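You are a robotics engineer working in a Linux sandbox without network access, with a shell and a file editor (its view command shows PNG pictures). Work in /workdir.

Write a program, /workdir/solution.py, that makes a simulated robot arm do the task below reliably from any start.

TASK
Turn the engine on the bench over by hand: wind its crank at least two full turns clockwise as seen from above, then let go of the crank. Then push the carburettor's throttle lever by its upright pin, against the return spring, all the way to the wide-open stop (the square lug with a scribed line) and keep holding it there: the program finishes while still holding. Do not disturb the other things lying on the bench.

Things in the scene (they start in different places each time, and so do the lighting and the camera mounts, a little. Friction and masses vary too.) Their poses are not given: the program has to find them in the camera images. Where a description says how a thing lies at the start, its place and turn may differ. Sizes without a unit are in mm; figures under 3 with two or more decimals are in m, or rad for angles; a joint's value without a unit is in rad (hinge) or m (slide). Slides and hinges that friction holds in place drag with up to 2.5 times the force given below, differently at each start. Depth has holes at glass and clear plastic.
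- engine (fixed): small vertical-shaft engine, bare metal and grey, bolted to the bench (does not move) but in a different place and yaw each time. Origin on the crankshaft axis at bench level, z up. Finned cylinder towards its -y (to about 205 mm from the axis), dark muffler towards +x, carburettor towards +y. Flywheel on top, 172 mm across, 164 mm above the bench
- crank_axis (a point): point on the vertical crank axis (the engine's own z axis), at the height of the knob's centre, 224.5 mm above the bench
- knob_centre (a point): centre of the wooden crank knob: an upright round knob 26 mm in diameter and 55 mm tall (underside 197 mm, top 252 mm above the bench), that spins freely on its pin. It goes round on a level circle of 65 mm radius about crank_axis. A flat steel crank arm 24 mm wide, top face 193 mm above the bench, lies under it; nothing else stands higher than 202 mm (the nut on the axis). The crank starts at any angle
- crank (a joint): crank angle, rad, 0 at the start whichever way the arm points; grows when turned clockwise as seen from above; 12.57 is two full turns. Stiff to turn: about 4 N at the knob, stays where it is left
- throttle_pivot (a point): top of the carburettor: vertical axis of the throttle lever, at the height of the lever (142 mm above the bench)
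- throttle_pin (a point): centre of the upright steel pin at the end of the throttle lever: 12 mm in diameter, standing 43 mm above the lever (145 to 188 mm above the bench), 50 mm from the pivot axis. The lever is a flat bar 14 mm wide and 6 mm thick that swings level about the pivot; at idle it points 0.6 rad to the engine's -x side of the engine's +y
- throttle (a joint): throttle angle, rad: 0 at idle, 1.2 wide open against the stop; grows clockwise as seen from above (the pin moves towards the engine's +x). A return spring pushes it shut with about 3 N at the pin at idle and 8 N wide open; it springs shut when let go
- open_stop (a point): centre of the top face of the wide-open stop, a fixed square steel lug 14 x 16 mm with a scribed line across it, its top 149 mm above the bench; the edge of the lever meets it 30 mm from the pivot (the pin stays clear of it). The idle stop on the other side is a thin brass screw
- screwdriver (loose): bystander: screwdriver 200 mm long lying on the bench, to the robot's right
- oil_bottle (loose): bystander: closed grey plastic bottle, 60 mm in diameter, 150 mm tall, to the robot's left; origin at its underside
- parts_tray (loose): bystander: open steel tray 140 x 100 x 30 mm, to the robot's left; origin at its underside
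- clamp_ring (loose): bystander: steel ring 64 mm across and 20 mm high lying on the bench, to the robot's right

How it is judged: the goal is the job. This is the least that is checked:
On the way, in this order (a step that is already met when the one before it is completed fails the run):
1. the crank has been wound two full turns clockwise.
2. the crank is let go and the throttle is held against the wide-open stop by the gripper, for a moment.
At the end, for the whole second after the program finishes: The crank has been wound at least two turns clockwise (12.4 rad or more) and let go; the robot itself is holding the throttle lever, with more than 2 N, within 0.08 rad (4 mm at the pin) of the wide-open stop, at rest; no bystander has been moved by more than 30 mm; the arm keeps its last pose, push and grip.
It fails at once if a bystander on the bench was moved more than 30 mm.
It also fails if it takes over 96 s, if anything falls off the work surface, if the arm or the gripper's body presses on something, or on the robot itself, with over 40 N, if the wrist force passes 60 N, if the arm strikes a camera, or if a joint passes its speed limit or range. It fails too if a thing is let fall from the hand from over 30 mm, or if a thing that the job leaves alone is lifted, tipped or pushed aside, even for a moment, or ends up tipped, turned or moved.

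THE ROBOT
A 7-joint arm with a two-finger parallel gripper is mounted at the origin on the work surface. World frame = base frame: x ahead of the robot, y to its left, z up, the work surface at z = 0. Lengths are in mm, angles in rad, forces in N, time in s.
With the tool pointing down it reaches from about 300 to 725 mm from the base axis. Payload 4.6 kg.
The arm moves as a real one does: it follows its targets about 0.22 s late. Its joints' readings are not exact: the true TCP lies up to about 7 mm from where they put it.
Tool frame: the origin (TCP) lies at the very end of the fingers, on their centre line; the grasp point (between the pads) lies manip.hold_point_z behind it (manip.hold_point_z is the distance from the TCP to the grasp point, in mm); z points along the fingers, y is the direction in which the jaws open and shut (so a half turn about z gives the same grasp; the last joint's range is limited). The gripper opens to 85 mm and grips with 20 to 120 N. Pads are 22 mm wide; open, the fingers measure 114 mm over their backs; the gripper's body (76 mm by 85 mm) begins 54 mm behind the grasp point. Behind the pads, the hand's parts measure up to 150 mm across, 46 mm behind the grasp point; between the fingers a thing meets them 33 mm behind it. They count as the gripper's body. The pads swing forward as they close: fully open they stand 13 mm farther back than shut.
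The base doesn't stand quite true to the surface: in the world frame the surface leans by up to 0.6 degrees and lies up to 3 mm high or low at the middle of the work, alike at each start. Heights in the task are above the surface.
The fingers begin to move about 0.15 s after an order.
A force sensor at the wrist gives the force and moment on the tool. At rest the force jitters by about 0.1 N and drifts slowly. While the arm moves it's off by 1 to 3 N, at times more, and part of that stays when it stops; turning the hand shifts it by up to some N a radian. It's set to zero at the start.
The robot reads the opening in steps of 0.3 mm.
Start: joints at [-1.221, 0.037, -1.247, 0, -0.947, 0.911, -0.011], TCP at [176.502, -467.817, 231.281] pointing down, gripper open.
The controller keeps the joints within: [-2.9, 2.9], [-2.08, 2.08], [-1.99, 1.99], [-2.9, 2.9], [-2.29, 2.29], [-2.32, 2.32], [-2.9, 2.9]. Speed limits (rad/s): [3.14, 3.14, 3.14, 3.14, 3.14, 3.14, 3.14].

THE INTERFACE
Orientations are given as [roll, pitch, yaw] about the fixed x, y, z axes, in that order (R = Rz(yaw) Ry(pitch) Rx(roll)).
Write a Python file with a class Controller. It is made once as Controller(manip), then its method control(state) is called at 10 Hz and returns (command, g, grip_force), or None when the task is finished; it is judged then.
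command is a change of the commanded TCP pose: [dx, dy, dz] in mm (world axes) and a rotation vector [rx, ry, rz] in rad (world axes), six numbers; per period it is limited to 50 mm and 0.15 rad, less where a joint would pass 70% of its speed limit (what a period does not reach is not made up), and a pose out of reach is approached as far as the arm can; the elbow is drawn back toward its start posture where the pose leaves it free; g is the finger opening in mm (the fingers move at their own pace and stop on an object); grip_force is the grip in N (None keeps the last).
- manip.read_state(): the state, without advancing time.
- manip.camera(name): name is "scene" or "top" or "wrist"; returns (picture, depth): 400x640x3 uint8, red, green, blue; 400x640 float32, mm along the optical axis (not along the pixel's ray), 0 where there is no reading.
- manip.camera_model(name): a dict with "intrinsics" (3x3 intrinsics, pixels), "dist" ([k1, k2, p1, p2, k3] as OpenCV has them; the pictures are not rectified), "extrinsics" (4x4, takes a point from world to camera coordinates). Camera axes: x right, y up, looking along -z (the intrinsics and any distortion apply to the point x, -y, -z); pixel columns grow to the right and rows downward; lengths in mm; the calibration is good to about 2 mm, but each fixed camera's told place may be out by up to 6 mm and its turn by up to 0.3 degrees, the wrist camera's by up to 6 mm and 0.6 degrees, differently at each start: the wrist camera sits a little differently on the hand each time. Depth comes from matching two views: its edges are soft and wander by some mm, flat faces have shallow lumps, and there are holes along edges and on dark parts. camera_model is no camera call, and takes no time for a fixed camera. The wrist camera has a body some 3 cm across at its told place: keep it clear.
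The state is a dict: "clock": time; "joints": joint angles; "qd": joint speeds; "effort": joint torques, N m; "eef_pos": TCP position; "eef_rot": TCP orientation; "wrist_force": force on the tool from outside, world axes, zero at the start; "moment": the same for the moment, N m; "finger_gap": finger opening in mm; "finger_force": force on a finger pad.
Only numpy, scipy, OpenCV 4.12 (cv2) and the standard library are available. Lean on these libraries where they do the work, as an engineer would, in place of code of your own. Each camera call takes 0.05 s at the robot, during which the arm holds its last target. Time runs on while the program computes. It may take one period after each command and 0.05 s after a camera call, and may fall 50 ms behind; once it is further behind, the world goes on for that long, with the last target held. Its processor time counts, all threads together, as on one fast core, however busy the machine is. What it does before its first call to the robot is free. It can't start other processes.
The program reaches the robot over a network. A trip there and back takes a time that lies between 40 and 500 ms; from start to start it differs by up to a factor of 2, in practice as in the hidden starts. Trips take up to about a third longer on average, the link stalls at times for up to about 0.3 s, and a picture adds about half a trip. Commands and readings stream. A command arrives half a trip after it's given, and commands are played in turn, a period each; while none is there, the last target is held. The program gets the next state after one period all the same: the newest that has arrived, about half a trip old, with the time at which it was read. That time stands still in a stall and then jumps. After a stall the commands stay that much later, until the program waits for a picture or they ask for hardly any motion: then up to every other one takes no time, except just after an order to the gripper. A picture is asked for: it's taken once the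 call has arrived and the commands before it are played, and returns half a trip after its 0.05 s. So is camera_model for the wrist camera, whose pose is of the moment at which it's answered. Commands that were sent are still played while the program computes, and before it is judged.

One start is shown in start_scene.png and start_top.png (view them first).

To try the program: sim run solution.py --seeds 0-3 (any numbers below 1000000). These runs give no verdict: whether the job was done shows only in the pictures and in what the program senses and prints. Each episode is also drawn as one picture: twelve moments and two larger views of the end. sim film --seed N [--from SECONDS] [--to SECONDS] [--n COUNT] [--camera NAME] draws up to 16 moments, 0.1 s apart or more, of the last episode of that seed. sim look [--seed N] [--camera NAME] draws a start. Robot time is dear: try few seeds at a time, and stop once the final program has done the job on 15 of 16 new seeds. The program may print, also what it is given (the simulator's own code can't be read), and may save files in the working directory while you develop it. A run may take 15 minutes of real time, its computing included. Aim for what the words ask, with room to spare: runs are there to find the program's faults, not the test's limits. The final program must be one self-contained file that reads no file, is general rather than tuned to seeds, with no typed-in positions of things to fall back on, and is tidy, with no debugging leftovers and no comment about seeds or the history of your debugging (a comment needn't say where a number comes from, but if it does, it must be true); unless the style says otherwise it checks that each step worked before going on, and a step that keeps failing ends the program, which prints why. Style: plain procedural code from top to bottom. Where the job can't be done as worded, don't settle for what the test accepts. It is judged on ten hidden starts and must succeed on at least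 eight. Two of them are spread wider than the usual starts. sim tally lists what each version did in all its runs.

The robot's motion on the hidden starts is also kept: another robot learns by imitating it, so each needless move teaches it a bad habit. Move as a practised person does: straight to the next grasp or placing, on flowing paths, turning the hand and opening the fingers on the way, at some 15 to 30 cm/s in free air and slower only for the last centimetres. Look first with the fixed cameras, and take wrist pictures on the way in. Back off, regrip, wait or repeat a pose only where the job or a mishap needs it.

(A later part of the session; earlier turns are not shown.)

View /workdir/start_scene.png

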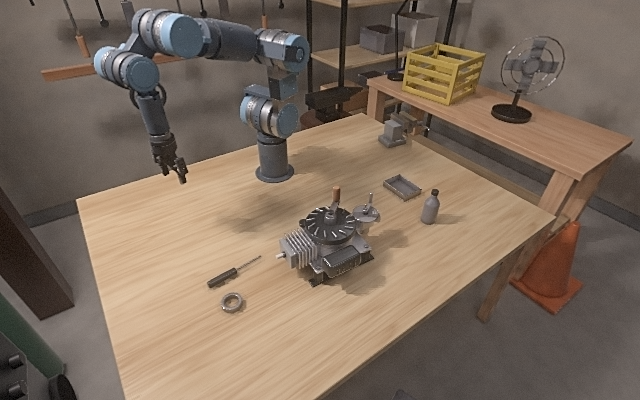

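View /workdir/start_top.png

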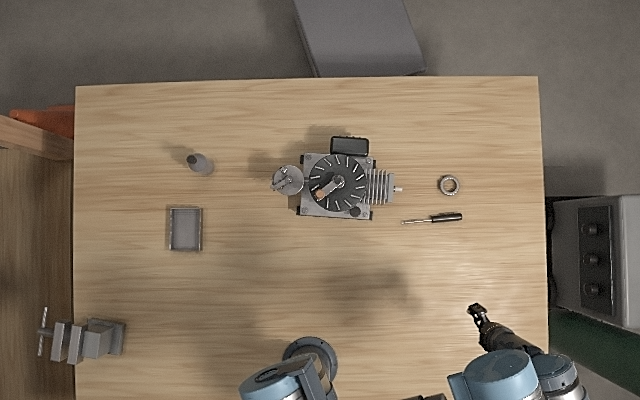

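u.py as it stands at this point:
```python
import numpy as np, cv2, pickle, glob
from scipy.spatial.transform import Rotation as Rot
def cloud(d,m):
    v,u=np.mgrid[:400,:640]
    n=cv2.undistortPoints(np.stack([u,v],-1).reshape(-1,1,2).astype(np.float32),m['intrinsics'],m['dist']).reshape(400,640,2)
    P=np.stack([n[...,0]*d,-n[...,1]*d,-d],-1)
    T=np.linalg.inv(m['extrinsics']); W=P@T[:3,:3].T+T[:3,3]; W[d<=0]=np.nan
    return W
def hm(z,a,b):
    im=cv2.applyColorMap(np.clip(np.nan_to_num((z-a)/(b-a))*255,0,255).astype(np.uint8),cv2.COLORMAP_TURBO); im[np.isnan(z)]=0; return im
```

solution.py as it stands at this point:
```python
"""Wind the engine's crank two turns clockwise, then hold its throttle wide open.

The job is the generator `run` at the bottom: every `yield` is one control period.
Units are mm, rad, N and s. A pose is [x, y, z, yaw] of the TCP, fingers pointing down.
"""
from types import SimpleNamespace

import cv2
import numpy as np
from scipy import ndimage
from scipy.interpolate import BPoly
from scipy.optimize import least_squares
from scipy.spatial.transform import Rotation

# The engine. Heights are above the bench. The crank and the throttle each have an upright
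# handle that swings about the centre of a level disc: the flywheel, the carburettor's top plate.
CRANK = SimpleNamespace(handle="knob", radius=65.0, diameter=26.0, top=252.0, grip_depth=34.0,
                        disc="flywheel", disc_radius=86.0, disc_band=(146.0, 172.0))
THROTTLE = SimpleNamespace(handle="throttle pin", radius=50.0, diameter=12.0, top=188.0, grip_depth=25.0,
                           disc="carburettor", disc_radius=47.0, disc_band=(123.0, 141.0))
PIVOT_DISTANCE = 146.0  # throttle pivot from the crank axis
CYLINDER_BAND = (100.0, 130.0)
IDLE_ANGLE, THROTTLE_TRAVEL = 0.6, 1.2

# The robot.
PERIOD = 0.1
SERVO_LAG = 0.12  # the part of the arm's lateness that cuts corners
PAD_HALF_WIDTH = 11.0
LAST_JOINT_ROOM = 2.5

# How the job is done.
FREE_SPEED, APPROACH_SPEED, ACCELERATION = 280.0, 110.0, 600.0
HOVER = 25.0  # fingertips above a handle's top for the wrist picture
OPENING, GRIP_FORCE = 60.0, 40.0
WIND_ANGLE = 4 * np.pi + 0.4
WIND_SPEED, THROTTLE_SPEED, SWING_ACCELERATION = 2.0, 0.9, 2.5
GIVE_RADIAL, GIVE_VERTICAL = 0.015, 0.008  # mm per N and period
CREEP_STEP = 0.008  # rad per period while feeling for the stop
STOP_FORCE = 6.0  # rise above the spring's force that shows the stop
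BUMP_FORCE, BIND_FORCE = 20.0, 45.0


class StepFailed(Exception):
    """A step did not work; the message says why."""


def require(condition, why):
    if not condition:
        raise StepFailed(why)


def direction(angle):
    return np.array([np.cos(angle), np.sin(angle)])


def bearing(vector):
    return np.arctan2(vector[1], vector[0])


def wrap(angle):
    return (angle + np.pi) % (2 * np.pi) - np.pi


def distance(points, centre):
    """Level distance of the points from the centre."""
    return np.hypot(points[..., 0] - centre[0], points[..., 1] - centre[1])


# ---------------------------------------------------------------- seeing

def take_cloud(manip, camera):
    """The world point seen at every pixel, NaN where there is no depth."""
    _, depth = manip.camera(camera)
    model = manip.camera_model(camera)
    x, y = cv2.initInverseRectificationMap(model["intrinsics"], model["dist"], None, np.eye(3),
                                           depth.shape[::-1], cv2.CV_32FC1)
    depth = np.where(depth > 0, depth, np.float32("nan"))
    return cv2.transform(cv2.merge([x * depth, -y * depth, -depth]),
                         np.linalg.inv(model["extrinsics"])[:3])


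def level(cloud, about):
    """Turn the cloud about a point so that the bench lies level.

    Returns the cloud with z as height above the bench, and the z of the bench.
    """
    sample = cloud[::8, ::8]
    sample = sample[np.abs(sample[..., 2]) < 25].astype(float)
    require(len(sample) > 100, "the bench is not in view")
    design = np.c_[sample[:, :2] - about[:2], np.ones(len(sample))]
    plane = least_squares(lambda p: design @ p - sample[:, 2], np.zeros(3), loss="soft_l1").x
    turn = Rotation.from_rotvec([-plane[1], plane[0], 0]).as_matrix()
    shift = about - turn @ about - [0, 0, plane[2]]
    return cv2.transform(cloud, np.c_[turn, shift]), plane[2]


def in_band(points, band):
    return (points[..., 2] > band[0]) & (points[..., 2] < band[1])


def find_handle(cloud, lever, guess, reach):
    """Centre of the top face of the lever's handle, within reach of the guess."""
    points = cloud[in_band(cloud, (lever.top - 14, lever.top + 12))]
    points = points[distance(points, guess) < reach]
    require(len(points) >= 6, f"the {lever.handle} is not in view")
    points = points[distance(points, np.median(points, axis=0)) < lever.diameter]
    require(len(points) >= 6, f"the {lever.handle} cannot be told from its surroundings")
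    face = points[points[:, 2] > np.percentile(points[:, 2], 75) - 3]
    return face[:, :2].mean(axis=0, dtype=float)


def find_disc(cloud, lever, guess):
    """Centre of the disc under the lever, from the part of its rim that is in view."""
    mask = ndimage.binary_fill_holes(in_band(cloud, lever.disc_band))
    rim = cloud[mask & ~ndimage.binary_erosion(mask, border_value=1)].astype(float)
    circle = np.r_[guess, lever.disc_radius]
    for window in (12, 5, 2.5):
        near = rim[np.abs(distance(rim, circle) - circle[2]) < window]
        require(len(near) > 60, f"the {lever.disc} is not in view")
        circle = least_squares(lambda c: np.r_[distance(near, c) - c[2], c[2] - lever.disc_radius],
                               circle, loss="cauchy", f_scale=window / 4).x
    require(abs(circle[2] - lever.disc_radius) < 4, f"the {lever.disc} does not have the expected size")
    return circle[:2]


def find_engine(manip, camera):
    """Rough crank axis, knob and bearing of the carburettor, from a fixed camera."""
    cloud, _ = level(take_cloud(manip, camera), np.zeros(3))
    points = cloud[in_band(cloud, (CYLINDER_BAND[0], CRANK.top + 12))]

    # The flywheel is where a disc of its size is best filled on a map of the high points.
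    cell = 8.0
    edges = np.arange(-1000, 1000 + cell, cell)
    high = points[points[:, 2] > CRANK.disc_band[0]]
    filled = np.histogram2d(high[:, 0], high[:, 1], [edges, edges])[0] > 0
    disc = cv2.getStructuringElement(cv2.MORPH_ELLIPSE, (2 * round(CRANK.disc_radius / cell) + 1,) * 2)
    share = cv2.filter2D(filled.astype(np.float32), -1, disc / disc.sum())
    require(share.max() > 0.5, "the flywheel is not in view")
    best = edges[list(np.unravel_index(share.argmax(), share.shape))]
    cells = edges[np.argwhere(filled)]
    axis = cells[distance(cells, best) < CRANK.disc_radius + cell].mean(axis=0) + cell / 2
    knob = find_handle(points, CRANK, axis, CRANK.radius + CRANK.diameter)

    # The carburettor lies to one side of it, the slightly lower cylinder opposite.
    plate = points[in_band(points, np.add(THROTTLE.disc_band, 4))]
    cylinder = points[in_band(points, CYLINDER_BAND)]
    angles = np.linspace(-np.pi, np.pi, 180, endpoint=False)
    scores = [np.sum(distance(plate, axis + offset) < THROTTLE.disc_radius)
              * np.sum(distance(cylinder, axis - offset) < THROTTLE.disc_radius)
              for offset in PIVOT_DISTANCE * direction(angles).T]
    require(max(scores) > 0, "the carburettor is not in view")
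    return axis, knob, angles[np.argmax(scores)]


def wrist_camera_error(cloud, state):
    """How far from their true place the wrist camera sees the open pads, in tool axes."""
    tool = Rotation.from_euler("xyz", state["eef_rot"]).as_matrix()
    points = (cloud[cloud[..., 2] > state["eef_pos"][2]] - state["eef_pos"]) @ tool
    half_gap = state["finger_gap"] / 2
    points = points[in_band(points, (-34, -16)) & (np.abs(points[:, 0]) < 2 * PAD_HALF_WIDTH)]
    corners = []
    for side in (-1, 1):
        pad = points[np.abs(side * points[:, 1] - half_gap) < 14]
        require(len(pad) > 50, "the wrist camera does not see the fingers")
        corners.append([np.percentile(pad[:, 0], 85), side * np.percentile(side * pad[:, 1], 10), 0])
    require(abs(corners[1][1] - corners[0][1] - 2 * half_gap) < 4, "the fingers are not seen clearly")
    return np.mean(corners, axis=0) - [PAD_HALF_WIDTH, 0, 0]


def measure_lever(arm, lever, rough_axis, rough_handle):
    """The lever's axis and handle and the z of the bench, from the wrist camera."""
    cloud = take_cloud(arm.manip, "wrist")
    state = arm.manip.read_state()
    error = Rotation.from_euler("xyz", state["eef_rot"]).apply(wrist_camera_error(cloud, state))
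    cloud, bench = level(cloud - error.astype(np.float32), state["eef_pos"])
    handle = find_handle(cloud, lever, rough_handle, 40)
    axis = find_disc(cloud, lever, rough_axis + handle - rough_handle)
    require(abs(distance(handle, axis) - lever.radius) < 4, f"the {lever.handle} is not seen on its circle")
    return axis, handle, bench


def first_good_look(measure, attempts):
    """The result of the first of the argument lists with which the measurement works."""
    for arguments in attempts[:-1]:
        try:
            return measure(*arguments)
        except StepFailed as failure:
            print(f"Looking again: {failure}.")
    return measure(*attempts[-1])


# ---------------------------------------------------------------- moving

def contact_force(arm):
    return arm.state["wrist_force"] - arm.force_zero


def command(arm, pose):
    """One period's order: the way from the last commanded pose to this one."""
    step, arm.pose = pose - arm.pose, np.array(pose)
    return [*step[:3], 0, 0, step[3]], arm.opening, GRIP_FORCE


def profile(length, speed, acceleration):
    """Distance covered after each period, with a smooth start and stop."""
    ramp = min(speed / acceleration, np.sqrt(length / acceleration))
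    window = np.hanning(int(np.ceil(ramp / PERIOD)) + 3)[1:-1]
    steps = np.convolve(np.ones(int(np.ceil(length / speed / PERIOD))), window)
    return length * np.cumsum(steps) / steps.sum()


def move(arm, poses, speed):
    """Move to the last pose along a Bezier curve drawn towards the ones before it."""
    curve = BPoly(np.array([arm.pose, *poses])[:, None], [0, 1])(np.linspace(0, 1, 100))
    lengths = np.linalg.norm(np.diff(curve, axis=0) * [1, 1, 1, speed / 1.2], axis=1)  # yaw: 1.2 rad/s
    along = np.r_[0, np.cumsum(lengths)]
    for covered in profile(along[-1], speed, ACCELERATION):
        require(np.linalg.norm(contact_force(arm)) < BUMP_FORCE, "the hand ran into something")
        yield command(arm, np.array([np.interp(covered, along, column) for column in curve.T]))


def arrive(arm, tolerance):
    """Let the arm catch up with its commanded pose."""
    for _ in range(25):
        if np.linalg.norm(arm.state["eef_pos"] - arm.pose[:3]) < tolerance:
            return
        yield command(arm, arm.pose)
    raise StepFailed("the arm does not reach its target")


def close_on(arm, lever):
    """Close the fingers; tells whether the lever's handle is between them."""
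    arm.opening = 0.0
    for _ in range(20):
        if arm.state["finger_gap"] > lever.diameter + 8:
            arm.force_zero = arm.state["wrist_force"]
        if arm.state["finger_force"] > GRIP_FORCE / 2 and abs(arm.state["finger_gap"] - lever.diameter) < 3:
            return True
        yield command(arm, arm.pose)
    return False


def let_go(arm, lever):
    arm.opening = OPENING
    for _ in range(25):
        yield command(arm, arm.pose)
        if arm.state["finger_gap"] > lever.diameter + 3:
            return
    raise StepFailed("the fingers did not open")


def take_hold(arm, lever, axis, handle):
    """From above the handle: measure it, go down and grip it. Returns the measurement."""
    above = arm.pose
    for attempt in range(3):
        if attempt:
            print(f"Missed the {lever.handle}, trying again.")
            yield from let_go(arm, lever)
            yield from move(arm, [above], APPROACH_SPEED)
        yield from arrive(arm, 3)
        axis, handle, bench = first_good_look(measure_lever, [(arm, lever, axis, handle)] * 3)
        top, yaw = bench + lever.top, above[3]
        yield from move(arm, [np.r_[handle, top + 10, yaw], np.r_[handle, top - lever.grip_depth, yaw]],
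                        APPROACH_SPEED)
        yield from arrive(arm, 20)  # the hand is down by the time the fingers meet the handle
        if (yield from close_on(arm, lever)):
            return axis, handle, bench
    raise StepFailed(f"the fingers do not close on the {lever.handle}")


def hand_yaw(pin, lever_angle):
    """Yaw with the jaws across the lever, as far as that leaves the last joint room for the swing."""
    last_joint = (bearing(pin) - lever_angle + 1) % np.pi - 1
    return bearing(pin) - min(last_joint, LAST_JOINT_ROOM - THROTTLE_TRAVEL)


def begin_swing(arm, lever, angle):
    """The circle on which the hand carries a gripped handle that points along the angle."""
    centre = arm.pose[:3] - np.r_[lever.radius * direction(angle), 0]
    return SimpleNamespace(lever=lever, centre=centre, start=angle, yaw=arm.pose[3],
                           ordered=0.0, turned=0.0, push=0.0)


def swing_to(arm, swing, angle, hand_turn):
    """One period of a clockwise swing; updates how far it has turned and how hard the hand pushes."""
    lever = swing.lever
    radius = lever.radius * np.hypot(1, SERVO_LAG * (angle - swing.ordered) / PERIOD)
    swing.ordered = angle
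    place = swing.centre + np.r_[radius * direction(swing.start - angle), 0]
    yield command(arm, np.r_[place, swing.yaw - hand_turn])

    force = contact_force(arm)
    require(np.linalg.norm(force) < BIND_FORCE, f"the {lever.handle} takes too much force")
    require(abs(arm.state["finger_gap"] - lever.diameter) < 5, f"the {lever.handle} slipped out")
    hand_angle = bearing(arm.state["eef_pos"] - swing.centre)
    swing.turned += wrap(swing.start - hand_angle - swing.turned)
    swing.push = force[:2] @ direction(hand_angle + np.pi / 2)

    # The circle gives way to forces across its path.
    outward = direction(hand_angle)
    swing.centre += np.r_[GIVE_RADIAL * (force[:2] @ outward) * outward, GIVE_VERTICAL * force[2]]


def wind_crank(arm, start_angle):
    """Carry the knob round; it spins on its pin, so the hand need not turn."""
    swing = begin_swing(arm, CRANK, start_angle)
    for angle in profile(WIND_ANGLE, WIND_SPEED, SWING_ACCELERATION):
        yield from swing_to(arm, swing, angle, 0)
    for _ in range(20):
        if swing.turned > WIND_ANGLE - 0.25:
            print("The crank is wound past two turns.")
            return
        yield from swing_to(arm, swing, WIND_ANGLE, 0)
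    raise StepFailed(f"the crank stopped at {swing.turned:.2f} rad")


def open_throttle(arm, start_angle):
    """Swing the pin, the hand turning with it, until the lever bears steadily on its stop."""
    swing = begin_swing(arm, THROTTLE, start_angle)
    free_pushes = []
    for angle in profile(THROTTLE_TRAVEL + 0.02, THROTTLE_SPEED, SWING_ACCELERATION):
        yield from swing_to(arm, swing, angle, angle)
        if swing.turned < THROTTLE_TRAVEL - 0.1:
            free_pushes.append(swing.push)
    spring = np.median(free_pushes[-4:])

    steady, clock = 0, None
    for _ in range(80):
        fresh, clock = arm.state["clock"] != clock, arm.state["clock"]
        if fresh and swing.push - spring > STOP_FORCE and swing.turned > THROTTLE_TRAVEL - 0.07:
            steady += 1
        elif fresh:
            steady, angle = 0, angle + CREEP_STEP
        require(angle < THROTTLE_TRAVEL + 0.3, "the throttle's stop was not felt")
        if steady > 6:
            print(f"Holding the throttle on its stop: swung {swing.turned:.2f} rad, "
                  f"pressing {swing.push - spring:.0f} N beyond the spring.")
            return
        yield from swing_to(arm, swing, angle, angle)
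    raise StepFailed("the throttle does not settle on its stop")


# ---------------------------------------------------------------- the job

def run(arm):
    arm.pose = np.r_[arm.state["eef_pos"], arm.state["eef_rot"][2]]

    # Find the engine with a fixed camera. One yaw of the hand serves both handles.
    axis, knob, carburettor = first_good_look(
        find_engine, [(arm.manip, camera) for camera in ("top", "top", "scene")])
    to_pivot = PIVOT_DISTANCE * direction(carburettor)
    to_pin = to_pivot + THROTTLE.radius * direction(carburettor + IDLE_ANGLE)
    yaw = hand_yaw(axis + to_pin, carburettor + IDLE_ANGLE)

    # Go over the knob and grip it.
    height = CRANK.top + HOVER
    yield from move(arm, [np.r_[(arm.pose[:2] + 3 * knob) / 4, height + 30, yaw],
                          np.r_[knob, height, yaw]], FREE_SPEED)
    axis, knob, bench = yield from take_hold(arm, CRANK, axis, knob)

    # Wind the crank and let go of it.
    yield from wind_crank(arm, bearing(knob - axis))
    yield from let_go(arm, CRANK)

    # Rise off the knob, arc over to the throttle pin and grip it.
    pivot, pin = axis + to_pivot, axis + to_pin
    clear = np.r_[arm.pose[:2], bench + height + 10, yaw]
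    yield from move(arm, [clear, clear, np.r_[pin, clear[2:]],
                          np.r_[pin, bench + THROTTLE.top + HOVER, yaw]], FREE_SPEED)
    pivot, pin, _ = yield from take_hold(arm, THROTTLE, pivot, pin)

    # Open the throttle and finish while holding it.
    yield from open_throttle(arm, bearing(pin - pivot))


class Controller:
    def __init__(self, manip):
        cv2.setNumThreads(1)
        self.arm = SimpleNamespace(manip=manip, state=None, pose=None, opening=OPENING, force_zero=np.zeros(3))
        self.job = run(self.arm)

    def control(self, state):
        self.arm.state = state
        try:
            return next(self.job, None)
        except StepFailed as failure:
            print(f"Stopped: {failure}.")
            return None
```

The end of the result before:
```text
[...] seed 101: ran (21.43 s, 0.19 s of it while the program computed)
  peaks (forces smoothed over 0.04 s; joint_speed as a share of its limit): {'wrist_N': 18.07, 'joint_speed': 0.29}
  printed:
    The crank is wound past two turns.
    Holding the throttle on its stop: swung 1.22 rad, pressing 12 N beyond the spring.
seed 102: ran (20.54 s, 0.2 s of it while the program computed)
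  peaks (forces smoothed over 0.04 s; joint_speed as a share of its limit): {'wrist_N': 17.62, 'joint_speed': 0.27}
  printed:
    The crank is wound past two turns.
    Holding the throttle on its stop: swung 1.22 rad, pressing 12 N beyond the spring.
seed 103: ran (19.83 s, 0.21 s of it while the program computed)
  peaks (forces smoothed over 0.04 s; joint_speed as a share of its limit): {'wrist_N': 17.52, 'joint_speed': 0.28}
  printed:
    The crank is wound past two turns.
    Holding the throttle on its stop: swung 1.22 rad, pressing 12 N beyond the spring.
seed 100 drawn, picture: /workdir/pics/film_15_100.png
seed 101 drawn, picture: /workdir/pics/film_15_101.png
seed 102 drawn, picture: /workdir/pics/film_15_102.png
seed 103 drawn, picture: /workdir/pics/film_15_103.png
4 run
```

```bash
cd /workdir; sim run solution.py --seeds 104-109 | grep -v drawn
```

```text
seed 104: ran (20.91 s, 0.19 s of it while the program computed)
  peaks (forces smoothed over 0.04 s; joint_speed as a share of its limit): {'wrist_N': 18.35, 'joint_speed': 0.28}
  printed:
    The crank is wound past two turns.
    Holding the throttle on its stop: swung 1.21 rad, pressing 12 N beyond the spring.
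seed 105: ran (21.17 s, 0.2 s of it while the program computed)
  peaks (forces smoothed over 0.04 s; joint_speed as a share of its limit): {'wrist_N': 18.47, 'joint_speed': 0.27}
  printed:
    The crank is wound past two turns.
    Holding the throttle on its stop: swung 1.22 rad, pressing 12 N beyond the spring.
seed 106: ran (21.62 s, 0.18 s of it while the program computed)
  peaks (forces smoothed over 0.04 s; joint_speed as a share of its limit): {'wrist_N': 21.54, 'joint_speed': 0.36}
  printed:
    The crank is wound past two turns.
    Holding the throttle on its stop: swung 1.24 rad, pressing 14 N beyond the spring.
seed 107: ran (17.71 s, 0.14 s of it while the program computed)
  peaks (forces smoothed over 0.04 s; joint_speed as a share of its limit): {'wrist_N': 32.59, 'joint_speed': 0.41}
  printed:
    The crank is wound past two turns.
    Stopped: the arm does not reach its target.
seed 108: ran (20.52 s, 0.2 s of it while the program computed)
  peaks (forces smoothed over 0.04 s; joint_speed as a share of its limit): {'wrist_N': 19.71, 'joint_speed': 0.27}
  printed:
    The crank is wound past two turns.
    Holding the throttle on its stop: swung 1.21 rad, pressing 12 N beyond the spring.
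seed 109: ran (21.07 s, 0.19 s of it while the program computed)
  peaks (forces smoothed over 0.04 s; joint_speed as a share of its limit): {'wrist_N': 18.41, 'joint_speed': 0.27}
  printed:
    The crank is wound past two turns.
    Holding the throttle on its stop: swung 1.21 rad, pressing 12 N beyond the spring.
6 run
```

```bash
cd /workdir; cat solution.py tail.py > dev.py; sim run dev.py --seeds 107; f=$(ls -t d/r_*|head -1); python3 - $f <<'E'
import sys; from u import *
np.set_printoptions(precision=2,suppress=True,linewidth=200)
log,_=pickle.load(open(sys.argv[1],'rb'))
for st,p,n,z in log[20::3]: print('%.1f'%st['clock'],n[:5],p.round(1),'r %.0f'%np.hypot(*st['eef_pos'][:2]),(st['eef_pos']-p[:3]).round(1),st['eef_rot'].round(3),(st['wrist_force']-z).round(0),st['joints'])
E
cp $(ls -t pics/film_*_107.png|head -1) a.png
```

View /workdir/a.png

```text
seed 107: ran (17.69 s, 0.12 s of it while the program computed)
  peaks (forces smoothed over 0.04 s; joint_speed as a share of its limit): {'wrist_N': 32.7, 'joint_speed': 0.41}
  printed:
    find_engine [array([ 669.8 , -204.69]), array([ 603.07, -201.42]), np.float64(1.54)]
    measure_lever [array([ 672.21, -195.9 ]), array([ 607.47, -192.34]), np.float64(0.32)]
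    The crank is wound past two turns.
    Stopped: the arm does not reach its target.
    d/r_37665.pkl {'move': 2, 'take_hold': 1, 'wind_crank': 33, 'let_go': 19, '': 0} j7 0.99
seed 107 drawn, picture: /workdir/pics/film_22_107.png
1 run
2.2 move [ 585.6 -212.3  281.    -1. ] r 565 [-87.6 -55.2   4.1] [ 3.14  0.   -1.03] [-1.  1.  1.] [-0.5   0.27 -0.91  0.   -0.83  1.13  0.53]
2.5 move [ 603.1 -201.4  277.    -1. ] r 606 [-41.4 -26.3   6.9] [ 3.14  0.   -1.01] [ 0. -0. -1.] [-0.39  0.41 -0.77  0.   -0.75  1.21  0.62]
2.8 take_ [ 603.1 -201.4  277.    -1. ] r 632 [-5.6 -3.2  1.3] [ 3.14  0.   -1.  ] [ 1.  1. -0.] [-0.34  0.5  -0.69  0.   -0.69  1.26  0.67]
3.6 take_ [ 606.1 -195.2  258.3   -1. ] r 636 [-3.  -6.4 19. ] [-3.14  0.   -1.01] [ 0.  0. -0.] [-0.33  0.51 -0.68  0.   -0.68  1.27  0.67]
3.9 take_ [ 607.4 -192.5  228.4   -1. ] r 637 [-1.7 -5.3 38. ] [-3.14 -0.   -1.01] [0. 1. 1.] [-0.32  0.51 -0.7   0.   -0.68  1.25  0.68]
4.2 take_ [ 607.5 -192.3  218.3   -1. ] r 637 [-0.2 -1.2 21.3] [ 3.14  0.   -1.01] [ 0.  1. -1.] [-0.32  0.49 -0.77  0.   -0.69  1.19  0.69]
4.5 take_ [ 607.5 -192.3  218.3   -1. ] r 637 [-0.  -0.3  2.7] [ 3.14  0.   -1.01] [0. 0. 0.] [-0.32  0.48 -0.82  0.   -0.69  1.15  0.69]
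4.8 wind_ [ 607.5 -192.1  218.3   -1. ] r 637 [-0.2 -0.5  0.7] [ 3.14  0.   -1.01] [-10.  -0.  17.] [-0.32  0.48 -0.82 -0.   -0.7   1.14  0.69]
5.1 wind_ [ 608.2 -182.9  218.5   -1. ] r 637 [-1.  -9.7  0.6] [ 3.14 -0.   -1.01] [-4. -1.  8.] [-0.32  0.48 -0.82 -0.   -0.7   1.14  0.69]
5.4 wind_ [ 619.4 -155.2  218.6   -1. ] r 636 [-11.7 -33.4   0.5] [ 3.14 -0.   -1.01] [-2. -7.  2.] [-0.31  0.48 -0.83 -0.   -0.7   1.14  0.7 ]
5.7 wind_ [ 651.2 -132.5  218.6   -1. ] r 637 [-37.1 -36.    0.4] [-3.14 -0.   -1.01] [  2. -10.   0.] [-0.28  0.48 -0.83 -0.   -0.7   1.13  0.73]
6.0 wind_ [ 690.9 -132.   218.5   -1. ] r 654 [-52.5 -10.5   0.4] [ 3.14 -0.   -1.01] [ -1. -12.  -0.] [-0.23  0.55 -0.75 -0.   -0.66  1.18  0.78]
6.3 wind_ [ 724.  -153.9  218.6   -1. ] r 687 [-50.   20.7   0.5] [ 3.14  0.   -1.01] [-9. -7.  4.] [-0.2   0.69 -0.59 -0.   -0.58  1.29  0.8 ]
6.6 wind_ [ 738.8 -190.8  218.7   -1. ] r 725 [-28.6  45.4   0.8] [ 3.14  0.   -1.01] [-15.  -8.   8.] [-0.21  0.88 -0.35 -0.   -0.44  1.47  0.8 ]
6.9 wind_ [ 730.1 -229.8  219.1   -1. ] r 755 [ 3.4 52.8  0.8] [ 3.14  0.   -1.01] [-19.   1.  20.] [-0.24  1.13 -0.07 -0.   -0.15  1.8   0.76]
7.2 wind_ [ 702.3 -257.3  219.6   -1. ] r 764 [32.2 45.4  0.8] [-3.13 -0.01 -1.  ] [28.  2. 18.] [-0.29  1.17 -0.05  0.   -0.    1.9   0.72]
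7.5 wind_ [ 664.3 -264.6  219.9   -1. ] r 755 [48.9 17.   0.8] [-3.13 -0.01 -1.01] [ 22. -14.   9.] [-0.34  0.99 -0.3   0.   -0.07  1.77  0.66]
7.8 wind_ [ 628.7 -248.9  220.1   -1. ] r 726 [ 47.7 -14.4   0.4] [-3.13 -0.01 -1.01] [  9. -12.   8.] [-0.38  0.79 -0.55 -0.   -0.19  1.6   0.63]
8.1 wind_ [ 608.4 -215.2  220.2   -1. ] r 688 [ 30.2 -39.9  -0.1] [-3.13 -0.01 -1.01] [10.  2.  5.] [-0.39  0.6  -0.77 -0.   -0.31  1.45  0.62]
8.4 wind_ [ 611.  -175.6  220.2   -1. ] r 654 [  1.9 -51.9  -0.6] [-3.13 -0.01 -1.  ] [16. -1. -2.] [-0.36  0.46 -0.92  0.   -0.4   1.34  0.64]
8.7 wind_ [ 635.7 -144.3  220.1   -1. ] r 636 [-28.8 -46.   -0.9] [-3.13 -0.01 -1.01] [ 17. -10.  -4.] [-0.31  0.4  -0.98  0.   -0.47  1.28  0.69]
9.0 wind_ [ 673.8 -132.3  220.1   -1. ] r 641 [-52.  -24.4  -1.1] [-3.13 -0.01 -1.01] [  4. -14.   1.] [-0.25  0.43 -0.94 -0.   -0.49  1.27  0.75]
9.3 wind_ [ 711.8 -143.3  220.2   -1. ] r 667 [-59.    7.   -1.2] [-3.14 -0.01 -1.01] [-8. -2.  8.] [-0.21  0.55 -0.8  -0.   -0.48  1.32  0.79]
9.6 wind_ [ 737.  -173.5  220.4   -1. ] r 704 [-46.1  37.4  -1.1] [-3.14 -0.   -1.  ] [-8.  1.  8.] [-0.2   0.72 -0.58 -0.   -0.42  1.41  0.8 ]
9.9 wind_ [ 740.6 -212.8  220.7   -1. ] r 741 [-17.2  53.8  -0.9] [-3.14 -0.   -1.  ] [-6.  6.  8.] [-0.22  0.95 -0.3  -0.   -0.31  1.59  0.78]
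10.2 wind_ [ 721.6 -247.3  221.    -1. ] r 761 [14.7 53.2 -0.9] [-3.13 -0.01 -1.  ] [ 4.  8. 20.] [-0.26  1.16 -0.05 -0.   -0.07  1.85  0.74]
10.5 wind_ [ 687.1 -265.3  221.4   -1. ] r 763 [39.2 32.8 -0.8] [-3.13 -0.02 -1.  ] [21. -4. 12.] [-0.32  1.1  -0.14  0.   -0.08  1.81  0.69]
10.8 wind_ [ 648.5 -260.8  221.5   -1. ] r 743 [47.7  2.3 -0.9] [-3.13 -0.01 -1.01] [ 13. -10.   7.] [-0.36  0.9  -0.39  0.   -0.21  1.62  0.64]
11.1 wind_ [ 619.1 -234.8  221.7   -1. ] r 709 [ 39.2 -27.6  -1.3] [-3.13 -0.01 -1.01] [ 7. -6.  4.] [-0.39  0.71 -0.62  0.   -0.34  1.46  0.62]
11.4 wind_ [ 610.  -197.8  221.7   -1. ] r 670 [ 13.9 -45.6  -1.8] [-3.13 -0.01 -1.  ] [13.  2. -2.] [-0.38  0.54 -0.81  0.   -0.44  1.33  0.62]
11.7 wind_ [ 616.7 -175.1  221.6   -1. ] r 643 [ -9.4 -35.   -2.1] [-3.13 -0.01 -1.01] [15. -5. -6.] [-0.34  0.44 -0.92  0.   -0.52  1.25  0.66]
12.0 wind_ [ 619.4 -171.5  221.5   -1. ] r 635 [-10.9 -10.7  -2.3] [-3.13 -0.01 -1.01] [ 13. -11.  -1.] [-0.3   0.41 -0.94 -0.   -0.55  1.22  0.71]
12.3 let_g [ 619.4 -171.5  221.5   -1. ] r 636 [-7.5 -1.  -2.4] [-3.13 -0.01 -1.01] [ 11. -12.  -2.] [-0.28  0.42 -0.93 -0.   -0.57  1.2   0.72]
12.6 move [ 619.5 -171.   242.    -1. ] r 634 [ -8.6   1.4 -23.7] [-3.14 -0.01 -1.01] [-0.  0. -0.] [-0.28  0.43 -0.92 -0.   -0.59  1.19  0.73]
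12.9 move [ 629.  -121.4  278.6   -1. ] r 634 [-17.5 -47.9 -50.6] [-3.14 -0.01 -1.01] [-0. -0. -0.] [-0.28  0.44 -0.88  0.   -0.61  1.2   0.73]
13.2 move [643.2 -46.2 261.6  -1. ] r 634 [-25.7 -96.    5.1] [-3.13 -0.01 -1.01] [-0. -0.  1.] [-0.24  0.46 -0.78 -0.   -0.62  1.27  0.77]
13.5 move [650.4  -8.4 220.7  -1. ] r 635 [-19.9 -65.1  46.6] [-3.13 -0.01 -1.  ] [-1. -0.  2.] [-0.12  0.46 -0.77 -0.   -0.63  1.27  0.88]
13.8 take_ [650.5  -7.8 213.3  -1. ] r 641 [-9.8 -9.2 19.7] [-3.13 -0.01 -1.  ] [ 0. -0. -0.] [-0.03  0.47 -0.83 -0.   -0.63  1.21  0.97]
14.1 take_ [650.5  -7.8 213.3  -1. ] r 642 [-8.3  1.  -0.7] [-3.14 -0.01 -1.01] [-0. -0. -0.] [-0.02  0.47 -0.86 -0.   -0.64  1.16  0.99]
14.4 take_ [650.5  -7.8 213.3  -1. ] r 642 [-8.6  1.8 -3.4] [-3.14 -0.01 -1.01] [-0. -0. -0.] [-0.02  0.47 -0.86 -0.   -0.65  1.15  0.99]
14.7 take_ [650.5  -7.8 213.3  -1. ] r 642 [-8.3  2.  -3.3] [-3.14 -0.01 -1.01] [-0. -0. -0.] [-0.02  0.48 -0.86 -0.   -0.65  1.15  0.99]
15.0 take_ [650.5  -7.8 213.3  -1. ] r 642 [-8.2  2.1 -3.1] [-3.14 -0.01 -1.01] [-0.  0. -0.] [-0.02  0.48 -0.86 -0.   -0.66  1.14  0.99]
15.3 take_ [650.5  -7.8 213.3  -1. ] r 642 [-8.2  2.1 -3.1] [-3.14 -0.01 -1.01] [ 0. -0. -0.] [-0.02  0.48 -0.85 -0.   -0.66  1.14  0.99]
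15.6 take_ [650.5  -7.8 213.3  -1. ] r 642 [-8.2  2.1 -3.1] [-3.14 -0.01 -1.01] [-0. -0.  0.] [-0.02  0.48 -0.85 -0.   -0.67  1.14  0.99]
15.9 take_ [650.5  -7.8 213.3  -1. ] r 642 [-8.2  2.1 -3.1] [-3.14 -0.01 -1.01] [0. 0. 0.] [-0.02  0.48 -0.85 -0.   -0.67  1.13  0.99]
16.2 take_ [650.5  -7.8 213.3  -1. ] r 642 [-8.2  2.1 -3.1] [-3.14 -0.01 -1.01] [0. 0. 0.] [-0.02  0.48 -0.85 -0.   -0.68  1.13  0.99]
```

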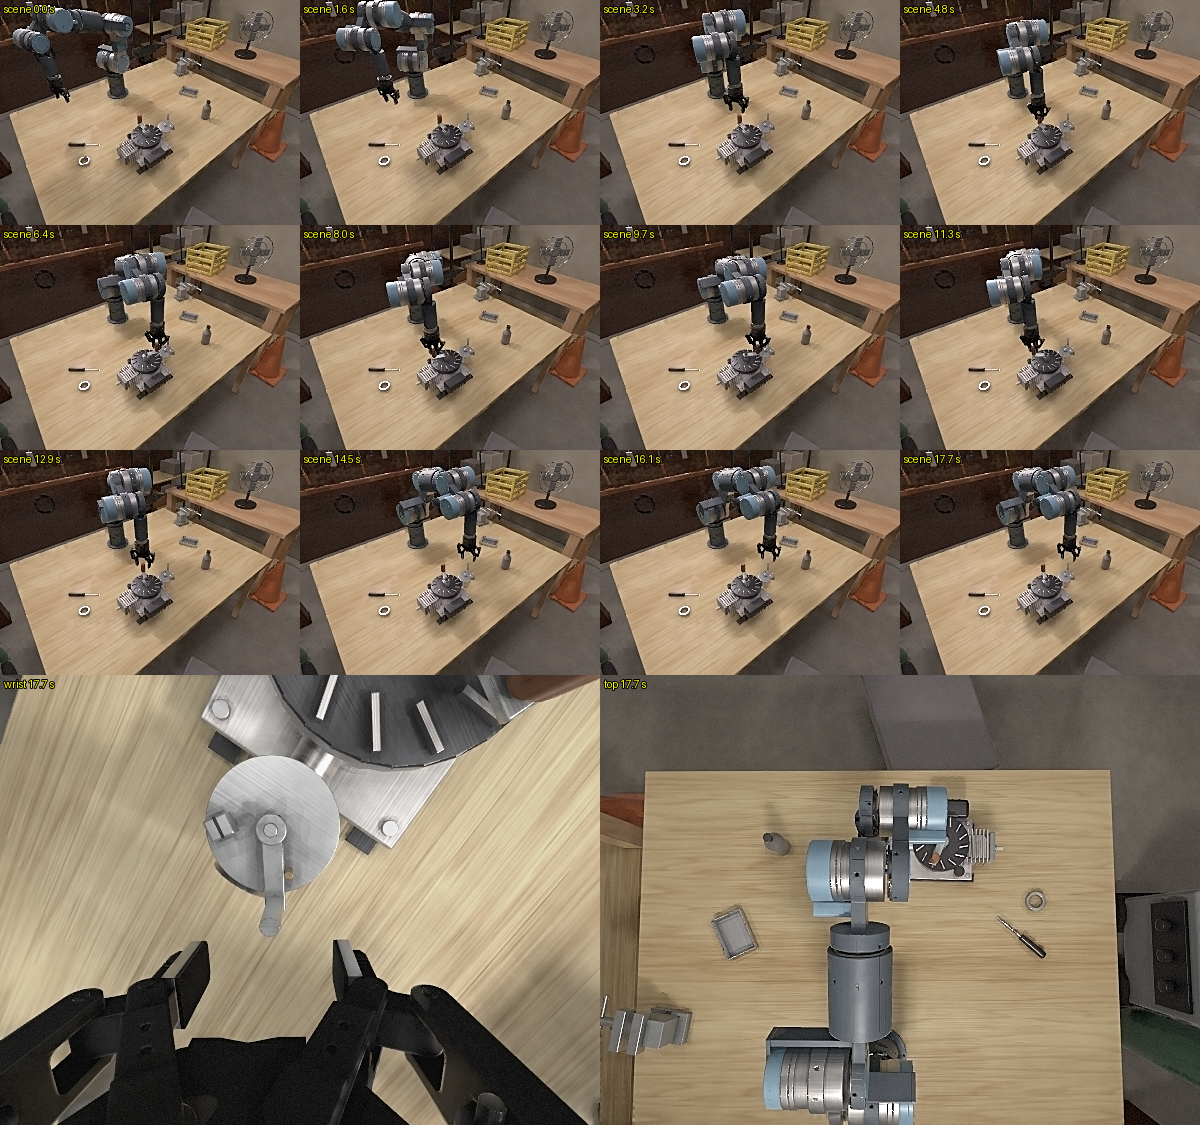

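```bash
cd /workdir; cat > v7.py <<'E'
from u import *
S=[l[0] for f in glob.glob('d/r_*') for l in pickle.load(open(f,'rb'))[0]]
q=np.array([s['joints'] for s in S]); p=np.array([s['eef_pos'] for s in S])
r=p[:,0]*np.cos(q[:,0])+p[:,1]*np.sin(q[:,0])
a=np.cumsum(np.c_[q[:,1],-q[:,2],-q[:,4],q[:,5]],1); print(a[:,3].min(),a[:,3].max())
A=np.r_[np.c_[np.sin(a),0*r],np.c_[np.cos(a),0*r+1]]; b=np.r_[r,p[:,2]]
x=np.linalg.lstsq(A,b,rcond=None)[0]; print(x,(A@x-b).std())
for z in(163,218,277,307): print(z,[round(np.sqrt(x[:3].sum()**2-(z+x[3]*np.cos(t)-x[4])**2)+x[3]*np.sin(t)) for t in(0,.1,.2,.3,.4)])
E
python3 v7.py; for s in $(seq 200 229); do sim look --seed $s --camera top; done > looks.txt; python3 - <<'E'
import cv2,numpy as np
L=[cv2.imread(l.split()[-1])[50:300,170:490].copy() for l in open('/workdir/looks.txt') if 'picture' in l]
for i,m in enumerate(L): cv2.putText(m,str(200+i),(5,20),0,.7,(0,0,255),2)
cv2.imwrite('/workdir/b.png',np.vstack([np.hstack(L[i:i+6]) for i in range(0,30,6)]))
E
```

View /workdir/b.png

```text
3.1207624114597174 3.1501139127778663
[277.35343924 395.86285131 139.29553306 367.68170631 295.19633857] 0.004436169268612288
163 [778, 815, 853, 891, 929]
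218 [759, 796, 835, 874, 912]
277 [734, 771, 810, 850, 890]
307 [718, 756, 795, 836, 876]
```

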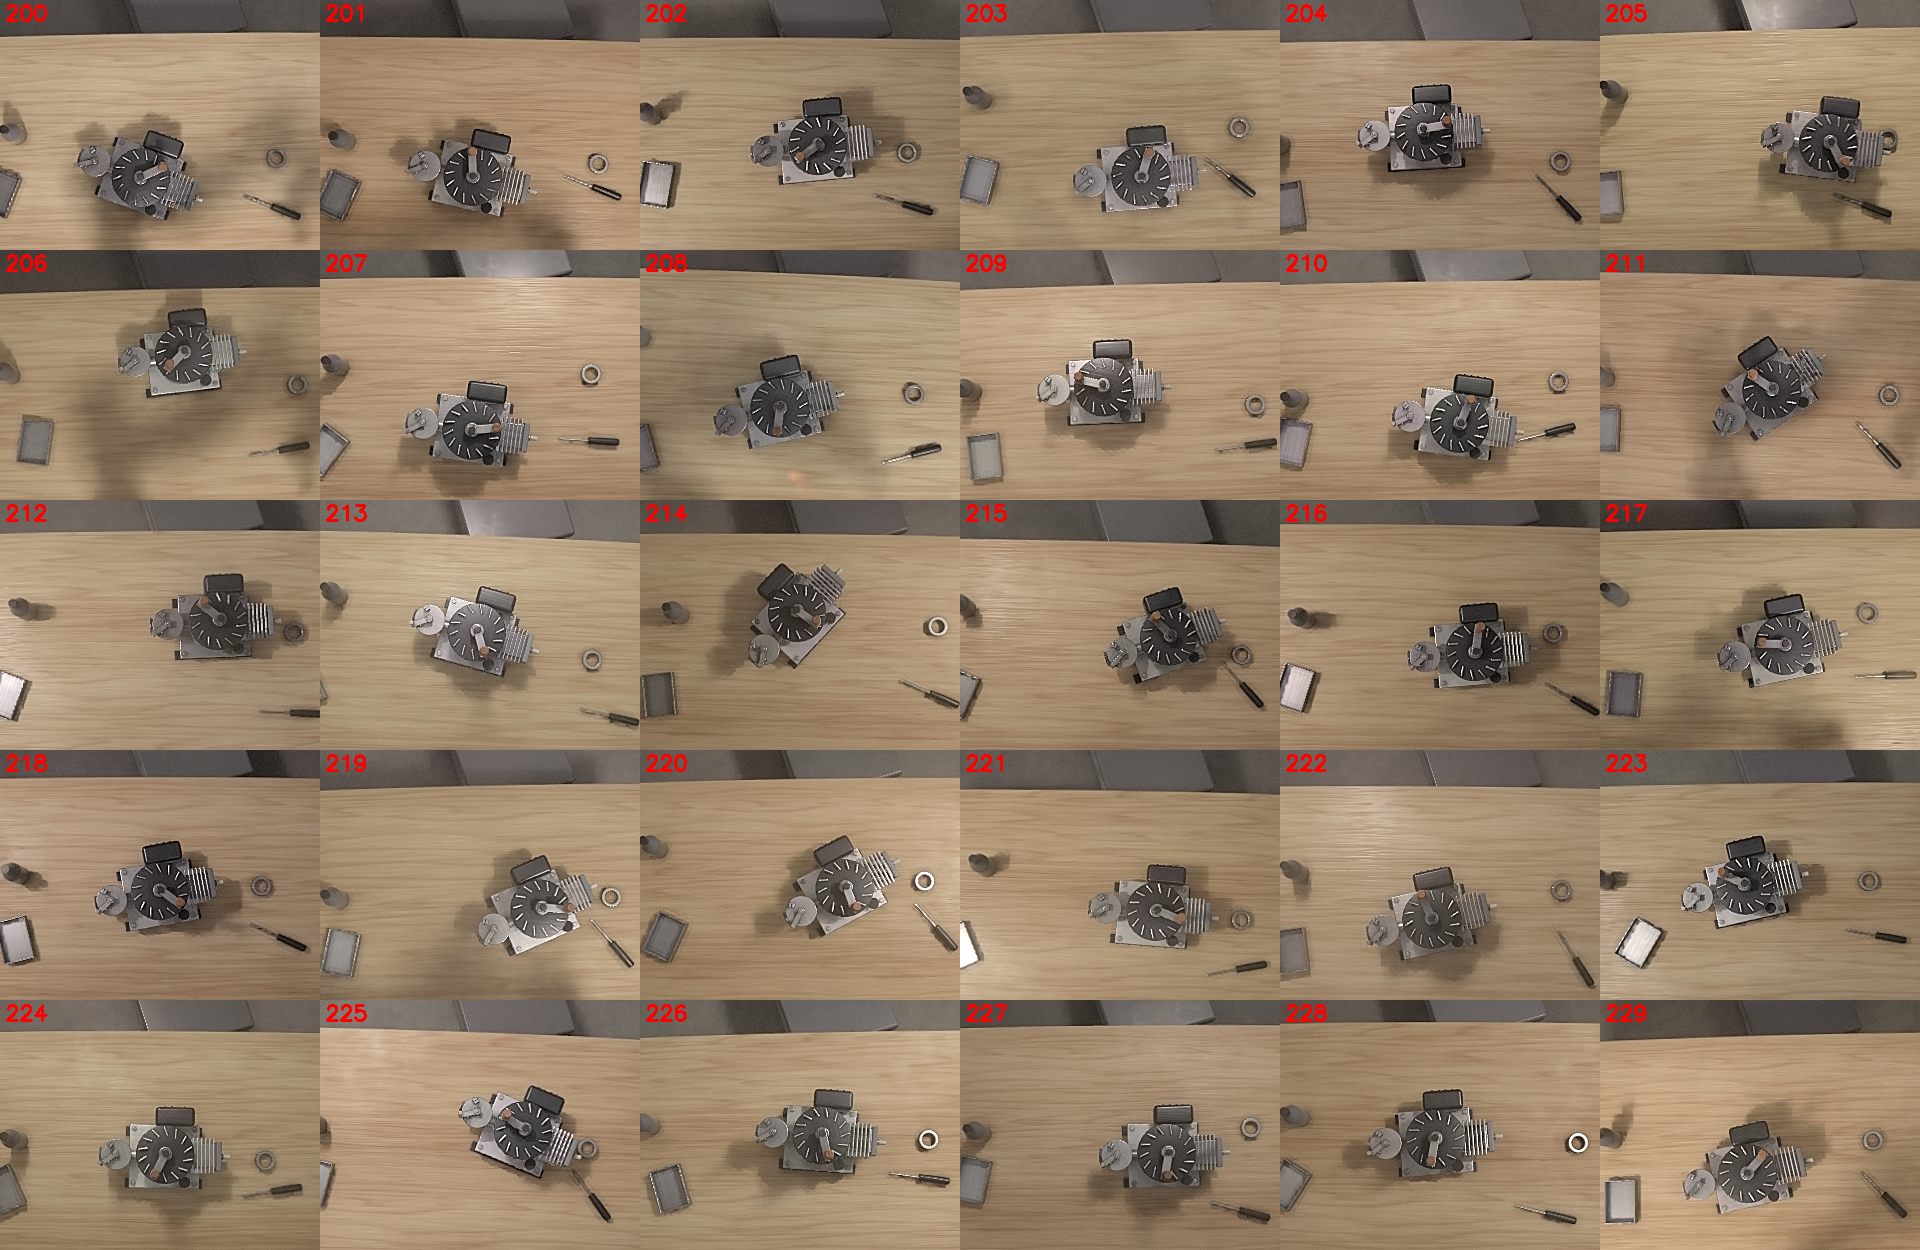

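```bash
cd /workdir; python3 - <<'E'
s=open('solution.py').read()
def rep(a,b):
    global s
    assert s.count(a)==1,a
    s=s.replace(a,b)
def between(a,b,new):
    global s
    i=s.index(a); j=s.index(b,i); s=s[:i]+new+s[j:]
rep('''A pose is [x, y, z, yaw] of the TCP, fingers pointing down.
''','''A pose is [x, y, z, yaw, lean]: x and y of the place where the pads
grip, z of the fingertips, and the hand's lean from straight down, about the axis of the jaws.
''')
rep('''LAST_JOINT_ROOM = 2.5
''','''PAD_CONTACT = 14.0  # middle of the contact with a handle, behind the fingertips
SHOULDER_HEIGHT, WRIST_TO_TIP = 295.0, 368.0
STRETCH_ROOM = 775.0  # shoulder to wrist; the arm is straight at 812
LAST_JOINT_ROOM = 2.5
''')
between('def command(','def profile(','''def tip_offset(pose):
    return np.r_[PAD_CONTACT * np.sin(pose[4]) * direction(pose[3]), 0]


def hand_position(arm):
    return arm.state["eef_pos"] - tip_offset(arm.pose)


def command(arm, pose):
    """One period's order: the way from the last commanded pose to this one."""
    last, arm.pose = arm.pose, np.array(pose)
    step = pose[:3] + tip_offset(pose) - last[:3] - tip_offset(last)
    new, old = (Rotation.from_euler("xyz", [np.pi, -p[4], p[3]]) for p in (pose, last))
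    return np.r_[step, (new * old.inv()).as_rotvec()], arm.opening, GRIP_FORCE


''')
rep('''    lengths = np.linalg.norm(np.diff(curve, axis=0) * [1, 1, 1, speed / 1.2], axis=1)  # yaw: 1.2 rad/s
''','''    per_rad = speed / TURN_SPEED
    lengths = np.linalg.norm(np.diff(curve, axis=0) * [1, 1, 1, per_rad, per_rad], axis=1)
''')
rep('FREE_SPEED, APPROACH_SPEED, ACCELERATION = 280.0, 110.0, 600.0','FREE_SPEED, APPROACH_SPEED, TURN_SPEED, ACCELERATION = 280.0, 110.0, 1.2, 600.0')
between('def arrive(','def close_on','''def arrive(arm, tolerance):
    """Let the arm catch up. If it stays a little short, go on from where it is."""
    for _ in range(20):
        miss = hand_position(arm) - arm.pose[:3]
        if np.linalg.norm(miss) < tolerance:
            return
        yield command(arm, arm.pose)
    require(np.linalg.norm(miss) < 15, "the arm does not reach its target")
    arm.pose = arm.pose + np.r_[miss, 0, 0]


''')
rep('''        top, yaw = bench + lever.top, above[3]
        yield from move(arm, [np.r_[handle, top + 10, yaw], np.r_[handle, top - lever.grip_depth, yaw]],
                        APPROACH_SPEED)''','''        top, attitude = bench + lever.top, above[3:]
        yield from move(arm, [np.r_[handle, top + 10, attitude],
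                              np.r_[handle, top - lever.grip_depth, attitude]], APPROACH_SPEED)''')
between('def hand_yaw','def begin_swing','''def hand_attitude(lever, axis, start_angle, travel, hand_turn, best_yaw):
    """Yaw and lean for a swing: nearest to best_yaw and to upright, while the whole swing is in reach.

    Leaning about the axis of the jaws gains reach and keeps the pads flat on an upright handle.
    """
    yaw, lean = np.meshgrid(np.arange(hand_turn - LAST_JOINT_ROOM, LAST_JOINT_ROOM, 0.04),
                            np.linspace(-0.2, 0.4, 31))
    yaw += bearing(axis + lever.radius * direction(start_angle))
    cost = wrap(yaw - best_yaw) ** 2 + (5 * lean) ** 2
    stations = [(0, HOVER)] + [(share, -lever.grip_depth) for share in np.linspace(0, 1, 13)]
    for share, above_top in stations:
        x, y = axis + lever.radius * direction(start_angle - share * travel)
        dx, dy = WRIST_TO_TIP * np.sin(lean) * direction(yaw - share * hand_turn)
        rise = lever.top + above_top + WRIST_TO_TIP * np.cos(lean) - SHOULDER_HEIGHT
        cost[np.linalg.norm([x - dx, y - dy, rise], axis=0) > STRETCH_ROOM] = np.inf
    require(np.isfinite(cost.min()), f"the {lever.handle} is out of reach")
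    return np.array([yaw.flat[cost.argmin()], lean.flat[cost.argmin()]])


''')
rep('start=angle, yaw=arm.pose[3],','start=angle, attitude=arm.pose[3:],')
rep('swing.yaw - hand_turn]','swing.attitude - [hand_turn, 0]]')
rep('bearing(arm.state["eef_pos"] - swing.centre)','bearing(hand_position(arm) - swing.centre)')
rep('arm.state["eef_rot"][2]]','arm.state["eef_rot"][2], 0]')
rep('camera. One yaw of the hand serves both handles.','camera.')
rep('''    to_pivot = PIVOT''','''    idle = carburettor + IDLE_ANGLE
    to_pivot = PIVOT''')
rep('direction(carburettor + IDLE_ANGLE)','direction(idle)')
rep('''    yaw = hand_yaw(axis + to_pin, carburettor + IDLE_ANGLE)
''','''
    # The jaws best lie across the throttle lever; the round knob can be gripped the same way.
    at_pin = hand_attitude(THROTTLE, axis + to_pivot, idle, THROTTLE_TRAVEL, THROTTLE_TRAVEL, idle + np.pi)
    at_knob = hand_attitude(CRANK, axis, bearing(knob - axis), 2 * np.pi, 0, at_pin[0])
''')
rep('height + 30, yaw]','height + 30, at_knob]'); rep('knob, height, yaw]','knob, height, at_knob]'); rep('height + 10, yaw]','height + 10, at_knob]')
rep('pin, clear[2:]]','pin, clear[2], at_pin]'); rep('HOVER, yaw]','HOVER, at_pin]')
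open('solution.py','w').write(s)
open('tail.py','a').write('''
_h=hand_attitude
def hand_attitude(*a):
    r=_h(*a); print('attitude',r.round(2),round(wrap(a[-1]),2)); return r
''')
E
cat solution.py tail.py > dev.py; for s in 107 206 214 225; do sim run dev.py --seeds $s; done
```

```text
seed 107: ran (20.26 s, 0.18 s of it while the program computed)
  peaks (forces smoothed over 0.04 s; joint_speed as a share of its limit): {'wrist_N': 19.03, 'joint_speed': 0.28}
  printed:
    find_engine [array([ 669.8 , -204.69]), array([ 603.07, -201.42]), np.float64(1.54)]
    attitude [-1.01  0.  ] -1.01
    attitude [-0.78  0.14] -1.01
    measure_lever [array([ 672.28, -196.27]), array([ 607.93, -192.48]), np.float64(0.84)]
    The crank is wound past two turns.
    measure_lever [array([676.14, -51.24]), array([648.66, -10.79]), np.float64(-1.3)]
    Holding the throttle on its stop: swung 1.21 rad, pressing 12 N beyond the spring.
    d/r_37665.pkl {'move': 2, 'take_hold': 2, 'wind_crank': 22, 'let_go': 10, 'open_throttle': 19, '': 19} j7 2.24
seed 107 drawn, picture: /workdir/pics/film_23_107.png
1 run
seed 206: ran (20.22 s, 0.19 s of it while the program computed)
  peaks (forces smoothed over 0.04 s; joint_speed as a share of its limit): {'wrist_N': 22.63, 'joint_speed': 0.28}
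  printed:
    find_engine [array([ 690.96, -142.36]), array([643.16, -95.85]), np.float64(1.68)]
    attitude [-0.88  0.  ] -0.87
    attitude [-0.69  0.16] -0.88
    measure_lever [array([ 696.73, -141.89]), array([649.9 , -97.71]), np.float64(0.75)]
    The crank is wound past two turns.
    measure_lever [array([681.96,   2.78]), array([649.43,  39.37]), np.float64(-1.49)]
    Holding the throttle on its stop: swung 1.23 rad, pressing 11 N beyond the spring.
    d/r_96045.pkl {'move': 2, 'take_hold': 2, 'wind_crank': 23, 'let_go': 7, 'open_throttle': 16, '': 16} j7 2.2
seed 206 drawn, picture: /workdir/pics/film_24_206.png
1 run
seed 214: ran (20.57 s, 0.21 s of it while the program computed)
  peaks (forces smoothed over 0.04 s; joint_speed as a share of its limit): {'wrist_N': 17.54, 'joint_speed': 0.29}
  printed:
    find_engine [array([653.63, -50.8 ]), array([ 616.02, -103.04]), np.float64(2.41)]
    attitude [-0.15  0.  ] -0.13
    attitude [-0.15  0.02] -0.15
    measure_lever [array([659.9 , -48.14]), array([ 624.15, -102.09]), np.float64(2.38)]
    The crank is wound past two turns.
    measure_lever [array([551.54,  49.36]), array([503.34,  54.85]), np.float64(-0.71)]
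    Holding the throttle on its stop: swung 1.22 rad, pressing 11 N beyond the spring.
    d/r_76135.pkl {'move': 5, 'take_hold': 4, 'wind_crank': 14, 'let_go': 8, 'open_throttle': 17, '': 16} j7 1.59
seed 214 drawn, picture: /workdir/pics/film_25_214.png
1 run
seed 225: ran (20.81 s, 0.18 s of it while the program computed)
  peaks (forces smoothed over 0.04 s; joint_speed as a share of its limit): {'wrist_N': 16.57, 'joint_speed': 0.27}
  printed:
    find_engine [array([ 607.96, -216.62]), array([ 636.29, -158.43]), np.float64(1.19)]
    attitude [-1.35  0.  ] -1.35
    attitude [-1.34  0.  ] -1.35
    measure_lever [array([ 609.24, -217.07]), array([ 638.71, -160.06]), np.float64(4.62)]
    The crank is wound past two turns.
    measure_lever [array([661.21, -80.13]), array([648.29, -32.99]), np.float64(3.21)]
    Holding the throttle on its stop: swung 1.22 rad, pressing 12 N beyond the spring.
    d/r_31638.pkl {'move': 2, 'take_hold': 1, 'wind_crank': 14, 'let_go': 10, 'open_throttle': 19, '': 19} j7 2.54
seed 225 drawn, picture: /workdir/pics/film_26_225.png
1 run
```

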